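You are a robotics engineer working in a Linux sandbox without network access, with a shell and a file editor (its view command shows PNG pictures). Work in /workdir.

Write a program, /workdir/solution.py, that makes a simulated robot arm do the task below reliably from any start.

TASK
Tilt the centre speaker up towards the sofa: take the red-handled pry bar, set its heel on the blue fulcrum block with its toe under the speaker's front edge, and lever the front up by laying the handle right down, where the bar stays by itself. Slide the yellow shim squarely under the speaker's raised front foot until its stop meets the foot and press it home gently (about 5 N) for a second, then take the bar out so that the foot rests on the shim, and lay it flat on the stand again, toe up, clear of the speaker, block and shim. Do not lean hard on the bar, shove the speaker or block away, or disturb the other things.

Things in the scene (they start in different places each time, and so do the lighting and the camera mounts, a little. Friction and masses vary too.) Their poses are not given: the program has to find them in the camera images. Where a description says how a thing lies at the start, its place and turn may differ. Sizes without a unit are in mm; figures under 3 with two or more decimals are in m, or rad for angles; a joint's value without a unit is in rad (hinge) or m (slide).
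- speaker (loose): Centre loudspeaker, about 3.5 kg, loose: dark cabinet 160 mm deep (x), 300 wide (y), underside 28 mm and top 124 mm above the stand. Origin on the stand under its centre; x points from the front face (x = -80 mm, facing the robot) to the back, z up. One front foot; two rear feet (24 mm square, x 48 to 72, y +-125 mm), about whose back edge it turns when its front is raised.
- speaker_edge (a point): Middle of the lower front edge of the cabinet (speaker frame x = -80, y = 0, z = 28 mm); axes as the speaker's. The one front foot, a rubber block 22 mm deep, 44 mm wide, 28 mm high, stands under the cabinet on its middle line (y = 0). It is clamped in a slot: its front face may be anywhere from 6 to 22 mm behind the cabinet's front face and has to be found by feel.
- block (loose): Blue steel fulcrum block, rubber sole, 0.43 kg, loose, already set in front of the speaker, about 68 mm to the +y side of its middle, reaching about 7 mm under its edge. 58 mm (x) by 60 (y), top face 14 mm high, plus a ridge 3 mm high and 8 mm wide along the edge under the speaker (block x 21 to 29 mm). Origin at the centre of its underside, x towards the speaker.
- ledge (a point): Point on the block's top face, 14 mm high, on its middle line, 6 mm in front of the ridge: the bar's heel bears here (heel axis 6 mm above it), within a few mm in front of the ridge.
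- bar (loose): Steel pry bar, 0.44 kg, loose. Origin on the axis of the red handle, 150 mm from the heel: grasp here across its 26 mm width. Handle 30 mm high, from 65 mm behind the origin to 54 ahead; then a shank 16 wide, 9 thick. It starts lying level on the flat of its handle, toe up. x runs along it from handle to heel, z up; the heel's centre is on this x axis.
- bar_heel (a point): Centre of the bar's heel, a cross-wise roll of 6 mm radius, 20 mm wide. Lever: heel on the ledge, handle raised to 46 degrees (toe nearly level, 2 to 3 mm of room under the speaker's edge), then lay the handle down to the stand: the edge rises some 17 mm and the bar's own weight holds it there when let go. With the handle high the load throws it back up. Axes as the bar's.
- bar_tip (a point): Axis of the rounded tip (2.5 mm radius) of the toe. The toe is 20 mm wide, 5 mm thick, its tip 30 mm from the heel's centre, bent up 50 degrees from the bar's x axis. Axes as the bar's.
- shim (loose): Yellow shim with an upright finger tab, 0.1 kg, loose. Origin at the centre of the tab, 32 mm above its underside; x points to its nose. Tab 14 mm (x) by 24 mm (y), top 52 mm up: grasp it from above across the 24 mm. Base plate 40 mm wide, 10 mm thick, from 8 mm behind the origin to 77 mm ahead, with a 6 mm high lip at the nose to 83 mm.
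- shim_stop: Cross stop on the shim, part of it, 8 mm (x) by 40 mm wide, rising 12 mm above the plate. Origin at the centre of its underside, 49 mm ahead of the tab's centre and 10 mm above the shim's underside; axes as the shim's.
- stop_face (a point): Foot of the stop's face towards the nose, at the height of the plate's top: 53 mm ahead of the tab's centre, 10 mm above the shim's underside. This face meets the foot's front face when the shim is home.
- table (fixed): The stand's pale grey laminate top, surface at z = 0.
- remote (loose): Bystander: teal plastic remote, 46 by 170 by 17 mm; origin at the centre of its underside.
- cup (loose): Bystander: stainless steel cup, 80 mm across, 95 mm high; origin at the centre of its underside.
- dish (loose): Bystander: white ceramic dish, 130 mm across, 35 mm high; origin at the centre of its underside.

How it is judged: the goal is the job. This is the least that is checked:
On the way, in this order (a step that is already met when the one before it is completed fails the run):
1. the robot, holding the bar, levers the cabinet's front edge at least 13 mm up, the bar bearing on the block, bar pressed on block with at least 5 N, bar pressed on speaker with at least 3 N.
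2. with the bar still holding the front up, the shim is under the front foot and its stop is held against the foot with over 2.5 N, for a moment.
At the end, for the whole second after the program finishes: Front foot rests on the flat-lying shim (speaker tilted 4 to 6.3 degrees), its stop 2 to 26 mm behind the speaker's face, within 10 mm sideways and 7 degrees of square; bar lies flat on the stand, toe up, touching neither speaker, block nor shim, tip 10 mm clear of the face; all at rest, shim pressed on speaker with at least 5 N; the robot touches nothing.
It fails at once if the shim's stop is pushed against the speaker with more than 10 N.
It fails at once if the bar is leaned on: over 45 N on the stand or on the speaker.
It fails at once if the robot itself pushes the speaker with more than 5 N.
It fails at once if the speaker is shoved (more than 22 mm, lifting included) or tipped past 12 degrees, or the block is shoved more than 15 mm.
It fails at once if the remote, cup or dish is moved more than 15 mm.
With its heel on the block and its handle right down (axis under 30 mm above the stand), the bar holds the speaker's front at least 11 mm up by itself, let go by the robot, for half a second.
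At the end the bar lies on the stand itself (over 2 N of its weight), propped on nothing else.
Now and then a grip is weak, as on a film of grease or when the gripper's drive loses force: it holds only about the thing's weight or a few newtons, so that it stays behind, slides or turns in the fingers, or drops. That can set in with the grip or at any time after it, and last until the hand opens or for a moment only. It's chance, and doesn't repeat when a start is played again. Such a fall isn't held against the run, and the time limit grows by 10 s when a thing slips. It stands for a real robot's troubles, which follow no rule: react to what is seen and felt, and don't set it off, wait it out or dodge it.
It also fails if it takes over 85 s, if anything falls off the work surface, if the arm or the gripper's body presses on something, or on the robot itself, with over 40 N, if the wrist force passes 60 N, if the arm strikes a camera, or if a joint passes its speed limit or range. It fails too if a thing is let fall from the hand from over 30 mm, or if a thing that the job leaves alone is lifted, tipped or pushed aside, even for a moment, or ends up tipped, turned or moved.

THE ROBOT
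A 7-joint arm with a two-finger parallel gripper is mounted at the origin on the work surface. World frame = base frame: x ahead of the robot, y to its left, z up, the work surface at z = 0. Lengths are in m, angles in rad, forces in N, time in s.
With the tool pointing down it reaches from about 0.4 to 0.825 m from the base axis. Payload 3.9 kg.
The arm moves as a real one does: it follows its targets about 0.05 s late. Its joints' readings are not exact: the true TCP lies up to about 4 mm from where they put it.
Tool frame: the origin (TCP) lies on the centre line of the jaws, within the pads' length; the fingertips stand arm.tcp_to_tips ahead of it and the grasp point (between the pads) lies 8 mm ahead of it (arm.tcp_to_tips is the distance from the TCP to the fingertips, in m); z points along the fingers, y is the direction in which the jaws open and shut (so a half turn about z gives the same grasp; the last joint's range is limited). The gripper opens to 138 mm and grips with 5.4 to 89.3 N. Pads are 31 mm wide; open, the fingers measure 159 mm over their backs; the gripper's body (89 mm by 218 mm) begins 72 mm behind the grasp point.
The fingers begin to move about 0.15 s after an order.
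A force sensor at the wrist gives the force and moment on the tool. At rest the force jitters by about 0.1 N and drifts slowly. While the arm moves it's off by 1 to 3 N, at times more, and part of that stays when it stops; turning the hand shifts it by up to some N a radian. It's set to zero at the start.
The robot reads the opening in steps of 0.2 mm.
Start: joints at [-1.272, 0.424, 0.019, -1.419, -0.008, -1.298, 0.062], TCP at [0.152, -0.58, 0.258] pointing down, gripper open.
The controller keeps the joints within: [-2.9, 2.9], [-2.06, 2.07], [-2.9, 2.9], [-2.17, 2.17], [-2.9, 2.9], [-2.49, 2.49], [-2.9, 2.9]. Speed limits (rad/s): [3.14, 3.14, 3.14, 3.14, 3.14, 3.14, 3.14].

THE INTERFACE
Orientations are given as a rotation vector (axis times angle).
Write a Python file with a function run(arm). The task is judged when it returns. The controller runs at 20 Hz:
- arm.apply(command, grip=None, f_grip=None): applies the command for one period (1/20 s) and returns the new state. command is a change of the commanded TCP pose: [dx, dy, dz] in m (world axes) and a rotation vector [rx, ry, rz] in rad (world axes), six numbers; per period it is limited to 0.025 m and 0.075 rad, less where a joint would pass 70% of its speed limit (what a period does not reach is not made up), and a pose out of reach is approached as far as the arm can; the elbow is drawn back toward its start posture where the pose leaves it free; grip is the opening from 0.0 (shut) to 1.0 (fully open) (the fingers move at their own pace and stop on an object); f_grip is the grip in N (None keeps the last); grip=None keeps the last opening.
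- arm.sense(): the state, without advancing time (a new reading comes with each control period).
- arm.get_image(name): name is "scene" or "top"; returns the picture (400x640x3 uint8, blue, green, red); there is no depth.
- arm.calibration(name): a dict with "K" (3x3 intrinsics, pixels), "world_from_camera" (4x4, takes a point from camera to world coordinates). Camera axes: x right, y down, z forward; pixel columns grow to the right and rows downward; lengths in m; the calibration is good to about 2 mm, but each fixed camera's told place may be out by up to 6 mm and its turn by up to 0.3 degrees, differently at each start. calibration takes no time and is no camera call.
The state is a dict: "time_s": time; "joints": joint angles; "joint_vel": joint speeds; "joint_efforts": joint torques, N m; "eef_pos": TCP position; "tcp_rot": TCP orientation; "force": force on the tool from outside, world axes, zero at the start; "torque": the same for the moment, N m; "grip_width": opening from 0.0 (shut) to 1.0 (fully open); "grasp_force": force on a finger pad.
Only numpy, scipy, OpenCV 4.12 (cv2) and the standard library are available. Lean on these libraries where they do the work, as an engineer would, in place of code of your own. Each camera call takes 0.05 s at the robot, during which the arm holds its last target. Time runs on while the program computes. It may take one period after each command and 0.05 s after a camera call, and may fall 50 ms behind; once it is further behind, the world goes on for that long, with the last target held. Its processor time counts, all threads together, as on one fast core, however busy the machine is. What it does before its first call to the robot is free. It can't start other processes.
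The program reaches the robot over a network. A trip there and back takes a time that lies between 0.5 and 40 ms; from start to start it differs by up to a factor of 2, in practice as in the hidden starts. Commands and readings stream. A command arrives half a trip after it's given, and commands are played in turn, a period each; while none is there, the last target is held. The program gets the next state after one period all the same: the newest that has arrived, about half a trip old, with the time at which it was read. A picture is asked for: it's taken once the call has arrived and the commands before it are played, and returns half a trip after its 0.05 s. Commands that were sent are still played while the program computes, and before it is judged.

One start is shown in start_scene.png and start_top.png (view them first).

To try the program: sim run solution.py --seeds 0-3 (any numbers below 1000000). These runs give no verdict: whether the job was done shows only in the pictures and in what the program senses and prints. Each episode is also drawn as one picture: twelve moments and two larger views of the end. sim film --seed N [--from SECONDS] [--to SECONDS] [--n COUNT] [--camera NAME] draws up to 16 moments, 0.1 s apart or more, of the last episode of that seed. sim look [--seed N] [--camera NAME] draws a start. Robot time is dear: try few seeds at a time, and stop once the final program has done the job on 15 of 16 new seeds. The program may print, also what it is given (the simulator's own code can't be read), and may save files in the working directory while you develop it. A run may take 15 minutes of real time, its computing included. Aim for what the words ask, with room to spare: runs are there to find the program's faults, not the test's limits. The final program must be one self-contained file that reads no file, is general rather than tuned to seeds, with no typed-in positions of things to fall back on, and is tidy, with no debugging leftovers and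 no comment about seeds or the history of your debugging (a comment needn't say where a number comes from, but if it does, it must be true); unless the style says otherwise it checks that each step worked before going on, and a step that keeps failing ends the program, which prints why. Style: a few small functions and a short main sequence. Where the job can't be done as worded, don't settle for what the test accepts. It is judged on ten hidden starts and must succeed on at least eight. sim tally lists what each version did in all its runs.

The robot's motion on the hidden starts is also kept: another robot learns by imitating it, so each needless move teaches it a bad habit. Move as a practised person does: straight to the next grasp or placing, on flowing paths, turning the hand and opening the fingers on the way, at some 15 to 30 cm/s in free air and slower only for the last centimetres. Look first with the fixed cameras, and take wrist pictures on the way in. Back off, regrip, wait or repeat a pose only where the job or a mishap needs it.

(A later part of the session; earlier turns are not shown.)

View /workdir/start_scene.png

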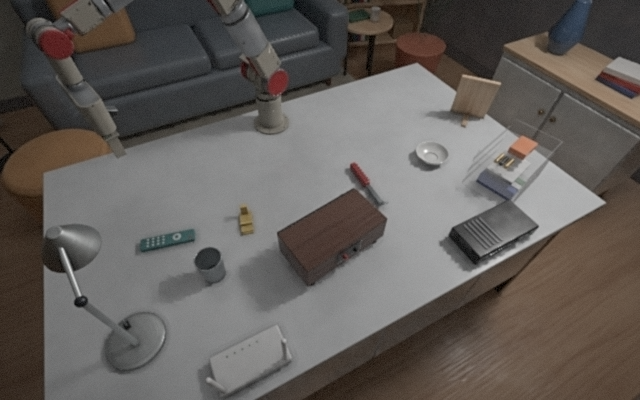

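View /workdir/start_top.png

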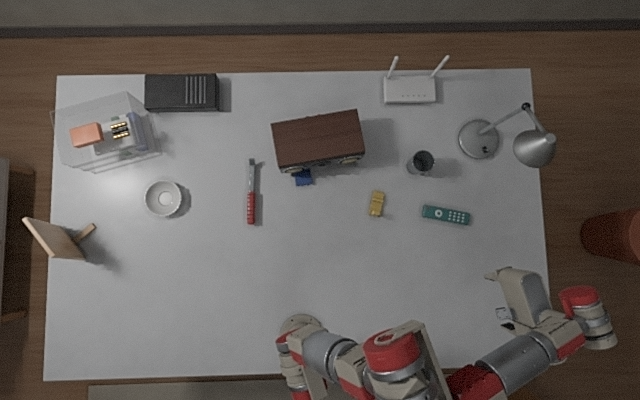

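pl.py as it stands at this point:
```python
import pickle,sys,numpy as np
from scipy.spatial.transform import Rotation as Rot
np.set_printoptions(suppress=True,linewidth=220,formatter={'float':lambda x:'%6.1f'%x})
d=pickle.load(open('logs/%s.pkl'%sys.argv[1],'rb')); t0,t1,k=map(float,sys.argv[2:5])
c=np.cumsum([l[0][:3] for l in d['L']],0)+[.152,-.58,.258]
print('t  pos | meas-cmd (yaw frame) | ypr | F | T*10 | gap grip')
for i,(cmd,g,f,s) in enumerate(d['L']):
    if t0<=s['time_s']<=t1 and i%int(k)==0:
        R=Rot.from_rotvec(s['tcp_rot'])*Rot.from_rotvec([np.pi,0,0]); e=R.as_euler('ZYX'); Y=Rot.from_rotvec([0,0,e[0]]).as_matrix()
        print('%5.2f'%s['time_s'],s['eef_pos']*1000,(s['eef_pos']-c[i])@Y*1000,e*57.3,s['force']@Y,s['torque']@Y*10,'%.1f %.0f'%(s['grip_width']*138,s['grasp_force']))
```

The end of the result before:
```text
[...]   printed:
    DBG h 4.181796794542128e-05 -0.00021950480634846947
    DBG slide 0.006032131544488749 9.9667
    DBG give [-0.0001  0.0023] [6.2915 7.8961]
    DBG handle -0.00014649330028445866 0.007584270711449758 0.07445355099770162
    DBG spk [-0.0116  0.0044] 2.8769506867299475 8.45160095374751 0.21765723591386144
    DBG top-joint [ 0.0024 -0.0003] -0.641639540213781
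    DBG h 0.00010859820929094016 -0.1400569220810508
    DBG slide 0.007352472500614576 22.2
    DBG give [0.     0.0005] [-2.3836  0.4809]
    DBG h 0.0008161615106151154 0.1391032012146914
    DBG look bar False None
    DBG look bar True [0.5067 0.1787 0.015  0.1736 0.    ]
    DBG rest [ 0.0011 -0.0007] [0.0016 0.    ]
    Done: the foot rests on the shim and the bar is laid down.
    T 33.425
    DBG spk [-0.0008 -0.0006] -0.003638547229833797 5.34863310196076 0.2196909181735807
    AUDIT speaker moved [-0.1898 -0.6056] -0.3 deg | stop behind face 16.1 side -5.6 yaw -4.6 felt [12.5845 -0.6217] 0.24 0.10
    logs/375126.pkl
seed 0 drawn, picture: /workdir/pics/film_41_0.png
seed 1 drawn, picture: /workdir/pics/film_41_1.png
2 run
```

View /workdir/pics/film_41_1.png

```bash
cd /workdir; python3 pl.py 375126 19.3 24.2 2; python3 pl.py 550186 24.6 27 2; python3 pl.py 375126 25.3 30 3; cat > zz.py <<'E'
import pickle,sys,numpy as np,cv2,solution as S
tiles=[]
for nm in sys.argv[1:]:
    d=pickle.load(open('logs/%s.pkl'%nm,'rb'))
    class A:
        k=0
        def calibration(s,n): return d['cal'][n]
        def get_image(s,n): return [i[2] for i in d['I'] if i[1]==n][s.k]
    a=A(); s=S.Scene(a); a.k=-1; s.snap(); s.speaker=S.fit([(s.top,S.LID)],'brown',np.r_[s.speaker[:4],.085])[0]
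    g=np.mgrid[-100:-330:-.4,170:-170:-.4].transpose(1,2,0)/1000
    P=np.dstack([g@S.axes(s.speaker[3])[:2,:2].T+s.speaker[:2],np.full(g.shape[:2],.015)])
    im=np.clip(cv2.remap(s.top.picture,s.top.project(P).astype(np.float32),None,cv2.INTER_CUBIC)*1.5,0,255).astype('uint8')
    for y in (-20,0,20): cv2.line(im,(int((170-y)/.4),100),(int((170-y)/.4),400),(0,0,255),1)
    tiles.append(im)
if len(tiles)%2: tiles.append(im*0)
cv2.imwrite('pics/z.png',np.vstack([np.hstack(tiles[i:i+2]) for i in range(0,len(tiles),2)]))
E
python3 zz.py 550186 375126
```

View /workdir/pics/z.png

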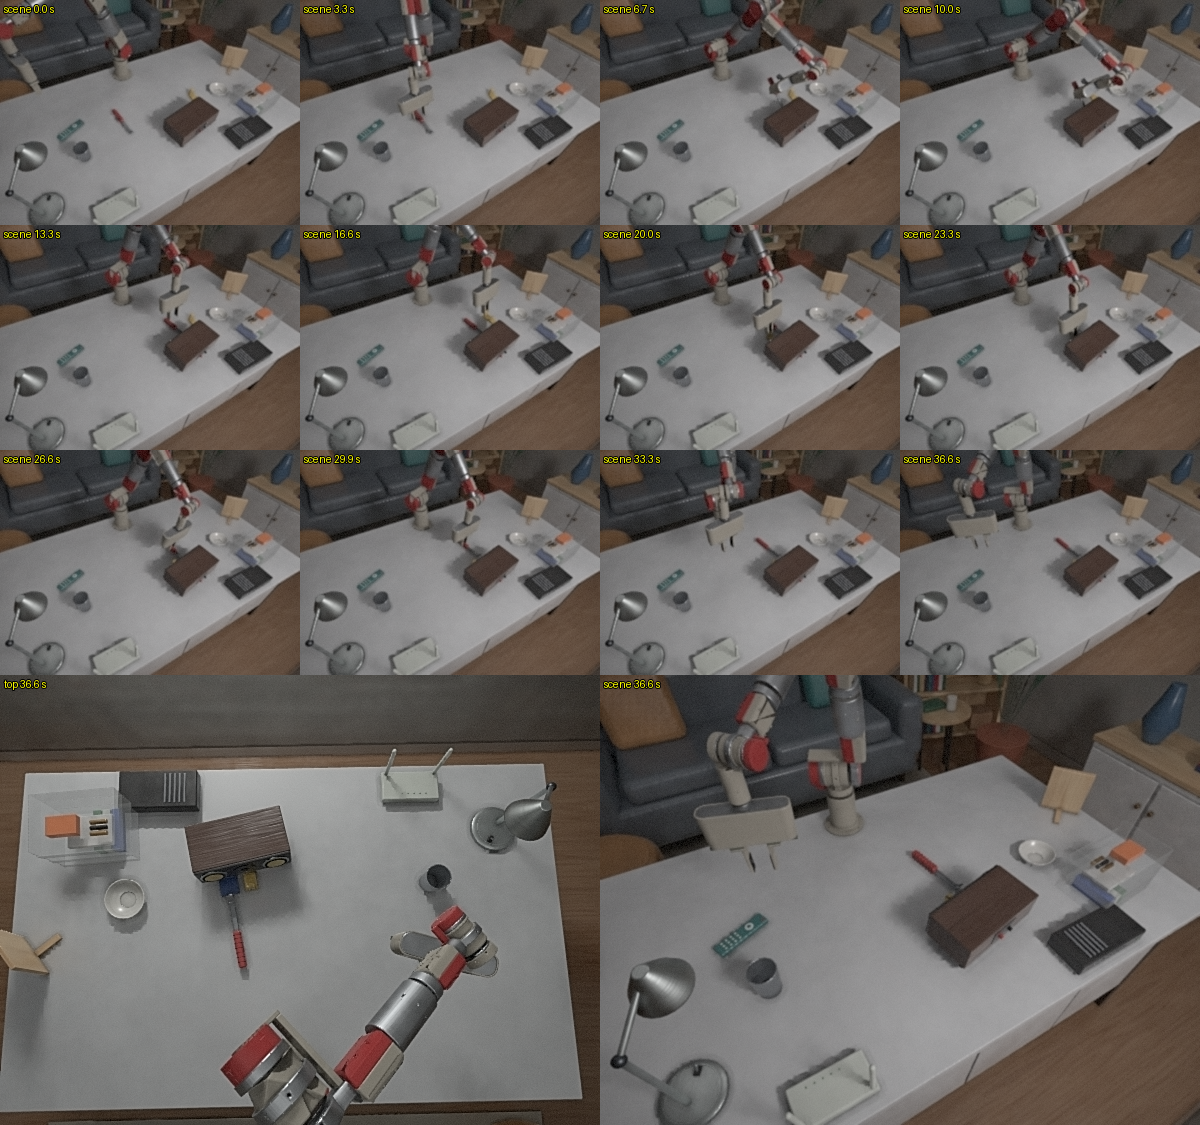

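```text
t  pos | meas-cmd (yaw frame) | ypr | F | T*10 | gap grip
19.30 [ 495.3  104.0   48.6] [  -1.1   -0.7   -2.5] [  11.9   -7.8   -0.0] [   2.0    2.7    2.6] [   0.6   -1.0    0.4] 23.9 50
19.40 [ 494.7  103.9   48.7] [  -1.7   -0.7   -1.7] [  12.0   -7.7   -0.0] [   1.3    2.8    2.7] [   0.4    0.8    0.4] 23.9 50
19.50 [ 494.7  104.0   48.6] [  -1.7   -0.6   -1.7] [  12.0   -7.7    0.0] [   1.4    2.9    2.2] [   0.2    0.3    0.4] 23.9 50
19.60 [ 494.6  104.0   48.6] [  -1.7   -0.6   -1.5] [  12.0   -7.7    0.0] [   1.6    2.7    1.9] [   0.1    0.2    0.4] 23.9 50
19.70 [ 494.6  104.0   48.6] [  -2.1   -0.6   -1.4] [  12.0   -7.8    0.0] [   1.2    2.6    1.8] [   0.1    0.9    0.4] 23.9 50
19.80 [ 494.9  104.1   48.7] [  -3.3   -0.5   -1.3] [  12.0   -7.8    0.0] [   1.0    2.3   -0.6] [   0.2    2.4    0.6] 23.9 50
19.90 [ 498.4  105.2   50.4] [  -2.4   -0.2    1.2] [  12.0   -8.1    0.0] [   0.6    3.5   -0.7] [   0.3    2.5    0.6] 23.9 50
20.00 [ 503.3  106.7   51.2] [  -1.1    0.2    2.0] [  12.1   -8.4    0.0] [   0.8    3.4   -0.6] [   0.3    2.2    0.7] 23.9 50
20.10 [ 507.4  107.6   50.7] [  -1.4    0.3    1.6] [  12.1   -8.3    0.0] [   0.6    4.0   -1.5] [   0.4    2.4    0.6] 23.9 50
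20.20 [ 511.7  107.9   50.0] [  -1.7   -0.4    0.8] [  12.0   -8.2   -0.0] [   1.0    4.3    0.0] [   0.4    2.2    0.7] 23.9 50
20.30 [ 516.1  107.8   49.6] [  -1.9   -1.4    0.4] [  11.9   -8.1   -0.0] [   0.6    2.8   -1.2] [  -0.3    2.4    0.6] 23.9 50
20.40 [ 520.4  108.6   49.0] [  -1.9   -1.5   -0.1] [  11.8   -8.1    0.0] [   0.5    3.1   -1.2] [   0.1    2.3    0.6] 23.9 50
20.50 [ 524.7  109.9   48.7] [  -1.9   -1.1   -0.4] [  11.9   -8.0    0.0] [   1.2    3.4   -1.0] [   0.3    2.2    0.6] 23.9 50
20.60 [ 528.8  111.0   48.6] [  -1.2   -0.9   -0.5] [  11.9   -8.0    0.0] [   0.6    2.9   -1.0] [   0.2    2.0    0.5] 23.9 50
20.70 [ 531.7  111.8   48.6] [  -0.8   -0.7   -0.4] [  12.0   -8.0    0.0] [   1.5    3.0   -0.0] [   0.2    2.0    0.5] 23.9 50
20.80 [ 533.6  112.3   48.7] [  -0.6   -0.6   -0.5] [  12.0   -8.0    0.0] [   0.6    2.7   -0.7] [   0.3    2.2    0.6] 23.9 50
20.90 [ 535.2  112.7   48.6] [  -0.3   -0.6   -0.5] [  12.0   -8.0    0.0] [   0.6    2.3   -1.2] [   0.3    2.2    0.5] 23.9 50
21.00 [ 536.3  113.0   48.5] [  -0.2   -0.5   -0.5] [  12.0   -8.0    0.0] [   1.0    3.5   -0.7] [   0.3    2.2    0.6] 23.9 50
21.10 [ 537.2  113.3   48.6] [  -0.3   -0.4   -0.5] [  12.0   -8.0    0.0] [   1.0    3.0   -0.7] [   0.3    2.3    0.6] 23.9 50
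21.20 [ 538.2  113.6   48.6] [  -0.2   -0.4   -0.5] [  12.0   -8.0    0.0] [   1.1    3.3   -1.2] [   0.3    2.2    0.6] 23.9 50
21.30 [ 539.2  113.8   48.6] [  -0.2   -0.4   -0.5] [  12.0   -8.0    0.0] [   1.1    3.3   -0.7] [   0.2    2.3    0.7] 23.9 50
21.40 [ 540.1  114.0   48.6] [  -0.2   -0.4   -0.5] [  12.0   -8.0    0.0] [   0.7    3.1   -0.6] [   0.3    2.2    0.6] 23.9 50
21.50 [ 541.2  114.1   48.6] [  -0.2   -0.5   -0.5] [  12.0   -8.0    0.0] [   0.5    3.4   -0.7] [   0.3    2.2    0.6] 23.9 50
21.60 [ 542.2  114.4   48.6] [  -0.2   -0.4   -0.5] [  12.0   -8.0    0.0] [   0.6    3.0   -0.7] [   0.3    2.1    0.6] 23.9 50
21.70 [ 543.1  114.6   48.6] [  -0.2   -0.4   -0.5] [  12.0   -8.0    0.0] [   0.9    3.1   -0.3] [   0.3    2.2    0.7] 23.9 50
21.80 [ 544.1  114.8   48.7] [  -0.2   -0.4   -0.5] [  12.0   -8.0    0.0] [   1.2    3.5   -0.3] [   0.3    2.2    0.7] 23.9 50
21.90 [ 545.1  115.0   48.7] [  -0.2   -0.4   -0.5] [  12.0   -8.0    0.0] [   0.6    3.3   -0.4] [   0.2    2.2    0.6] 23.9 50
22.00 [ 546.1  115.2   48.7] [  -0.2   -0.5   -0.4] [  12.0   -8.0    0.0] [   0.7    3.2   -0.8] [   0.3    2.5    0.6] 23.9 50
22.10 [ 546.4  115.2   48.5] [  -0.9   -0.5   -0.6] [  12.1   -7.9   -0.0] [  -0.5    3.4    0.7] [   0.2    5.3    0.7] 23.9 50
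22.20 [ 546.7  114.9   48.5] [  -1.7   -0.8   -1.2] [  12.5   -7.8   -0.1] [  -2.1    2.8    1.0] [  -0.1    7.7    1.1] 23.9 50
22.30 [ 546.7  115.0   48.6] [  -0.4   -0.8   -1.1] [  12.3   -7.8   -0.0] [  -2.4    3.2    1.2] [   0.5    8.9    1.1] 23.9 50
22.40 [ 546.7  115.0   48.6] [  -0.3   -0.7   -1.1] [  12.2   -7.8   -0.0] [  -2.7    3.6    0.9] [   0.9    8.8    1.3] 23.9 50
22.50 [ 546.6  115.1   48.6] [  -0.4   -0.6   -1.1] [  12.2   -7.8   -0.0] [  -2.8    3.4    0.9] [   0.7    8.7    1.2] 23.9 50
22.60 [ 546.6  115.2   48.6] [  -0.4   -0.6   -1.2] [  12.1   -7.8   -0.0] [  -3.0    3.6    1.2] [   0.8    9.4    1.3] 23.9 50
22.70 [ 546.6  115.2   48.5] [  -0.2   -0.5   -1.2] [  12.1   -7.8   -0.0] [  -4.0    3.2    1.5] [   0.8   11.0    1.3] 23.9 50
22.80 [ 546.7  115.2   48.5] [   0.1   -0.5   -1.2] [  12.1   -7.8   -0.0] [  -4.5    3.5    1.7] [   0.8   12.2    1.5] 23.9 50
22.90 [ 546.7  115.2   48.5] [   0.1   -0.6   -1.2] [  12.1   -7.8   -0.0] [  -4.4    3.4    1.8] [   0.8   12.3    1.4] 23.9 50
23.00 [ 546.7  115.2   48.5] [   0.2   -0.5   -1.2] [  12.1   -7.8   -0.0] [  -4.6    3.3    1.8] [   0.7   12.3    1.4] 23.9 50
23.10 [ 546.7  115.2   48.5] [   0.2   -0.6   -1.2] [  12.1   -7.8   -0.0] [  -4.6    3.3    1.8] [   0.8   12.3    1.5] 23.9 50
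23.20 [ 546.6  115.2   48.5] [   0.1   -0.6   -1.2] [  12.1   -7.8   -0.0] [  -4.5    3.5    1.9] [   0.8   12.3    1.5] 23.9 50
23.30 [ 546.7  115.2   48.5] [   0.2   -0.6   -1.2] [  12.1   -7.8   -0.0] [  -4.5    3.6    1.7] [   0.8   12.3    1.4] 23.9 50
23.40 [ 546.7  115.2   48.5] [   0.1   -0.6   -1.2] [  12.1   -7.8   -0.0] [  -4.4    3.3    1.8] [   0.7   12.3    1.4] 23.9 50
23.50 [ 546.7  115.2   48.5] [   0.2   -0.6   -1.2] [  12.1   -7.8   -0.0] [  -4.7    3.6    1.9] [   0.8   12.3    1.4] 23.9 50
23.60 [ 546.7  115.2   48.5] [   0.1   -0.5   -1.2] [  12.1   -7.8   -0.0] [  -4.5    3.4    1.9] [   0.8   12.3    1.5] 23.9 50
23.70 [ 546.7  115.1   48.5] [   0.1   -0.6   -1.2] [  12.1   -7.8   -0.0] [  -4.5    3.5    1.7] [   0.8   12.3    1.4] 23.9 50
23.80 [ 546.7  115.2   48.5] [   0.1   -0.6   -1.2] [  12.1   -7.8   -0.0] [  -4.5    3.5    1.9] [   0.8   12.3    1.5] 23.9 50
23.90 [ 551.8  116.4   49.9] [   5.4   -0.4    0.2] [  11.5   -8.7    0.1] [   3.0    3.0    1.3] [   0.0   -0.7    0.6] 38.3 0
24.00 [ 549.7  115.9   49.0] [   3.3   -0.5   -1.2] [  11.7   -8.4    0.1] [   1.1    4.4   -1.2] [   0.1    2.2    0.6] 45.0 0
24.10 [ 549.0  115.7   49.5] [   3.1   -0.5   -3.8] [  11.8   -8.2    0.0] [   0.1    3.1   -0.9] [   0.2    2.0    0.5] 48.1 0
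24.20 [ 546.6  115.2   54.2] [   2.7   -1.5   -6.7] [  11.8   -8.0    0.1] [   1.9    3.0    1.3] [   0.3    0.4    0.7] 49.7 0
t  pos | meas-cmd (yaw frame) | ypr | F | T*10 | gap grip
24.68 [ 527.7  -58.6   48.5] [  -0.0   -0.3   -0.5] [  -8.6   -7.4    0.0] [  -3.7   -1.7   -1.2] [  -0.5    3.5    0.2] 23.7 50
24.77 [ 528.7  -58.8   48.5] [  -0.1   -0.3   -0.4] [  -8.6   -7.4    0.0] [  -4.3   -1.9   -1.3] [  -0.4    3.5    0.2] 23.7 50
24.88 [ 529.7  -58.8   48.4] [  -0.0   -0.2   -0.4] [  -8.6   -7.4    0.0] [  -3.9   -1.7   -1.4] [  -0.5    3.7    0.3] 23.7 50
24.98 [ 529.7  -58.9   48.1] [  -1.0   -0.3   -0.8] [  -8.6   -7.3    0.0] [  -5.8   -1.9    0.1] [  -0.3    6.6    0.2] 23.7 50
25.07 [ 529.8  -58.9   48.2] [  -1.9   -0.3   -1.3] [  -8.6   -7.2   -0.0] [  -7.3   -2.0    0.4] [  -0.7   10.0    0.2] 23.7 50
25.18 [ 529.9  -58.8   48.4] [  -0.2   -0.2   -1.1] [  -8.6   -7.1    0.0] [  -7.9   -2.0    0.8] [  -0.7   11.0    0.1] 23.7 50
25.27 [ 529.9  -58.8   48.4] [  -0.2   -0.2   -1.2] [  -8.6   -7.1    0.0] [  -7.9   -1.8    0.7] [  -0.7   10.8    0.2] 23.7 50
25.38 [ 529.9  -58.8   48.4] [  -0.2   -0.2   -1.2] [  -8.6   -7.1    0.0] [  -8.0   -1.7    0.7] [  -0.3   10.9    0.2] 23.7 50
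25.48 [ 530.0  -58.8   48.3] [  -0.1   -0.2   -1.2] [  -8.6   -7.2   -0.0] [  -8.7   -1.7    0.8] [  -0.6   12.7    0.1] 23.7 50
25.57 [ 529.9  -58.8   48.3] [   0.1   -0.2   -1.2] [  -8.6   -7.2   -0.0] [  -9.3   -1.8    1.3] [  -0.6   13.3    0.2] 23.7 50
25.68 [ 530.0  -58.8   48.3] [   0.2   -0.2   -1.2] [  -8.6   -7.2   -0.0] [  -9.3   -1.9    1.3] [  -0.6   13.5    0.2] 23.7 50
25.77 [ 530.0  -58.9   48.3] [   0.2   -0.2   -1.2] [  -8.6   -7.2   -0.0] [  -9.2   -1.7    1.3] [  -0.6   13.5    0.2] 23.7 50
25.88 [ 529.9  -58.9   48.3] [   0.2   -0.2   -1.2] [  -8.6   -7.2   -0.0] [  -9.4   -1.7    1.5] [  -0.5   13.5    0.2] 23.7 50
25.98 [ 529.9  -58.9   48.3] [   0.2   -0.2   -1.2] [  -8.6   -7.2   -0.0] [  -9.6   -1.9    1.3] [  -0.5   13.5    0.1] 23.7 50
26.07 [ 530.0  -58.9   48.3] [   0.2   -0.2   -1.2] [  -8.6   -7.2   -0.0] [  -9.2   -1.9    1.2] [  -0.5   13.5    0.2] 23.7 50
26.18 [ 529.9  -58.8   48.3] [   0.1   -0.2   -1.2] [  -8.6   -7.2   -0.0] [  -9.3   -1.8    1.1] [  -0.5   13.5    0.2] 23.7 50
26.27 [ 530.0  -58.8   48.3] [   0.2   -0.2   -1.2] [  -8.6   -7.2   -0.0] [  -9.4   -2.1    1.2] [  -0.5   13.6    0.2] 23.7 50
26.38 [ 530.0  -58.9   48.3] [   0.2   -0.2   -1.2] [  -8.6   -7.2   -0.0] [  -9.2   -1.9    1.3] [  -0.4   13.6    0.2] 23.7 50
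26.48 [ 535.6  -59.3   49.6] [   5.9    0.2    0.0] [  -8.5   -8.1   -0.0] [  -1.4   -2.5   -0.0] [  -0.7    0.6    0.2] 38.1 0
26.57 [ 533.0  -59.0   48.6] [   3.3    0.1   -1.4] [  -8.6   -7.7   -0.0] [  -5.9   -2.4   -1.5] [  -0.6    5.4    0.1] 45.0 0
26.68 [ 532.9  -59.0   49.7] [   3.7    0.1   -3.4] [  -8.5   -7.6    0.0] [  -5.3   -0.7   -0.1] [  -0.2    4.4    0.3] 48.1 0
26.77 [ 530.2  -58.9   54.3] [   2.8   -1.2   -6.4] [  -8.6   -7.4    0.0] [  -2.6   -2.6   -1.3] [  -0.5    1.2    0.2] 49.7 0
26.88 [ 522.6  -58.2   62.7] [   0.6   -5.5   -9.4] [  -9.0   -6.4    0.0] [  -5.7   -2.3   -1.6] [  -0.7    3.6    0.2] 49.9 0
26.98 [ 516.6  -50.9   75.2] [   3.5   -7.8   -9.0] [  -9.2   -5.2    0.1] [  -3.9   -3.0    0.5] [  -0.5    1.8    0.2] 49.9 0
t  pos | meas-cmd (yaw frame) | ypr | F | T*10 | gap grip
25.30 [ 436.2  173.7   37.2] [   2.5    0.7    3.3] [   9.4    6.4    0.0] [   1.6    3.5   -0.5] [   0.5   -1.5    0.6] 49.9 0
25.45 [ 434.8  173.1   31.3] [   1.3    0.4    0.5] [   9.4    6.6   -0.0] [   1.2    2.9   -0.6] [   0.4   -1.6    0.6] 49.9 0
25.60 [ 434.5  172.6   30.5] [   1.0   -0.1   -0.1] [   9.4    6.6    0.0] [   1.5    3.3   -0.1] [   0.4   -1.7    0.6] 49.9 0
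25.75 [ 434.4  172.4   30.4] [   0.8   -0.3   -0.3] [   9.3    6.6    0.0] [   1.7    3.4   -0.4] [   0.4   -1.7    0.6] 46.6 0
25.90 [ 434.2  172.3   30.3] [   0.6   -0.4   -0.4] [   9.3    6.7    0.0] [   1.6    3.5   -0.2] [   0.4   -1.7    0.5] 27.5 0
26.05 [ 434.3  172.2   30.3] [   1.3   -0.4   -0.4] [   9.3    6.7    0.0] [   2.2    3.5    1.1] [   0.9   -1.9    0.5] 25.8 70
26.20 [ 434.2  172.1   30.3] [   2.2   -0.5   -2.1] [   9.3    6.7    0.0] [   6.7    3.7   -1.6] [   0.5  -12.8    0.6] 25.8 70
26.35 [ 434.0  170.4   34.4] [   4.3   -2.2   -3.8] [   9.9    8.2    0.1] [  10.9    3.4   -4.1] [   2.7  -20.8    1.8] 25.8 70
26.50 [ 433.5  169.7   42.0] [   5.1   -2.8   -4.5] [  10.0   11.1    0.1] [  12.0    4.8   -4.9] [   3.3  -23.6    1.8] 25.8 70
26.65 [ 433.6  169.2   50.5] [   4.1   -3.3   -4.8] [  10.2   14.7   -0.0] [   9.2    4.5   -0.2] [   3.4  -23.1    2.1] 25.8 70
26.80 [ 434.1  169.4   59.4] [   2.9   -3.3   -4.9] [  10.1   18.3   -0.0] [   7.0    3.8    0.9] [   2.5  -22.1    1.6] 25.8 70
26.95 [ 435.7  169.6   68.1] [   2.0   -3.3   -5.1] [  10.1   21.9   -0.0] [   7.2    5.1    2.4] [   2.3  -22.0    1.8] 25.8 70
27.10 [ 436.6  169.7   76.8] [   0.3   -3.3   -4.9] [  10.0   25.6   -0.0] [   3.7    3.2    2.2] [   1.6  -20.3    0.6] 25.8 70
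27.25 [ 440.6  170.1   85.2] [   0.4   -3.5   -5.1] [  10.1   29.2    0.1] [   4.8    4.0    3.4] [   2.0  -20.1    0.7] 25.8 70
27.40 [ 443.4  170.4   93.3] [  -0.3   -3.7   -5.0] [  10.0   32.7    0.1] [   5.2    4.1    2.0] [   1.6  -21.3    0.5] 25.8 70
27.55 [ 448.3  171.2  100.9] [   0.4   -3.7   -5.3] [  10.0   36.1    0.1] [   6.4    2.8    1.8] [   1.9  -21.5    0.2] 25.8 70
27.70 [ 452.1  171.7  107.6] [  -0.0   -3.9   -4.5] [  10.0   39.4    0.1] [   6.1    3.6    3.2] [   2.0  -21.2    0.2] 25.8 70
27.85 [ 454.8  172.3  111.6] [   1.1   -3.7   -3.3] [   9.8   41.3    0.2] [   6.0    4.6    1.5] [   2.8  -21.2    0.0] 25.8 70
28.00 [ 454.5  172.9  113.5] [  -0.5   -3.1   -1.4] [   9.3   42.1    0.2] [   4.0    3.5    0.5] [   1.5  -16.8    0.2] 25.8 70
28.15 [ 454.5  173.2  113.6] [   2.0   -1.6   -2.1] [   9.2   42.1    0.2] [   4.1    3.8   -0.4] [   0.8  -17.3    0.1] 25.8 70
28.30 [ 447.5  169.6  113.1] [   7.8   -1.3   -3.5] [   9.6   41.6   -0.2] [   5.9    0.9   -2.3] [  -0.7  -18.1    2.0] 25.8 70
28.45 [ 426.5  167.0  110.4] [   6.2    0.3   -1.7] [   9.6   39.8   -0.2] [   2.3    1.9   -5.6] [  -0.0  -11.7    0.9] 25.8 70
28.60 [ 407.9  164.8  100.6] [   4.6    1.6    1.2] [   9.8   35.0    0.0] [   1.5    1.9   -5.0] [   0.6  -10.7    0.5] 25.8 70
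28.75 [ 392.4  162.0   86.0] [   3.5    1.7    2.4] [   9.8   28.6   -0.0] [   0.9    3.4   -3.7] [   0.6   -8.9    0.4] 25.8 70
28.90 [ 378.6  159.6   69.8] [   2.4    2.0    3.0] [   9.9   22.0    0.1] [   1.6    2.5   -4.4] [   0.6   -6.6    0.6] 25.8 70
29.05 [ 366.4  157.9   53.0] [   0.9    2.7    3.0] [   9.8   15.5    0.1] [   2.7    3.6   -6.1] [   0.6   -4.2    0.6] 25.8 70
29.20 [ 356.6  157.8   39.6] [  -3.0    4.5    0.2] [  10.1   10.6    0.1] [   0.1    2.8   -6.2] [  -0.5   -2.2    0.6] 25.8 70
29.35 [ 355.2  158.1   35.3] [  -3.5    5.0   -2.3] [  10.1    8.8    0.0] [   1.4    2.5   -5.3] [  -0.4   -2.1    0.6] 25.8 70
29.50 [ 358.1  156.3   35.0] [  -1.0    2.8   -0.4] [   9.8    8.3   -0.0] [   1.5    3.4   -4.8] [   0.1   -1.7    0.6] 25.8 70
29.65 [ 359.5  155.2   34.4] [   0.2    1.4    1.3] [   9.9    7.9    0.0] [   1.6    3.1   -4.7] [   0.3   -1.5    0.6] 25.8 70
29.80 [ 360.8  154.3   33.2] [   1.3    0.3    2.3] [   9.9    7.7    0.0] [   1.4    3.1   -4.9] [   0.3   -1.7    0.5] 25.8 70
29.95 [ 360.4  153.7   30.1] [   0.9   -0.2    1.5] [   9.8    7.8    0.0] [   2.0    3.3   -5.0] [   0.4   -1.4    0.6] 25.8 70
```

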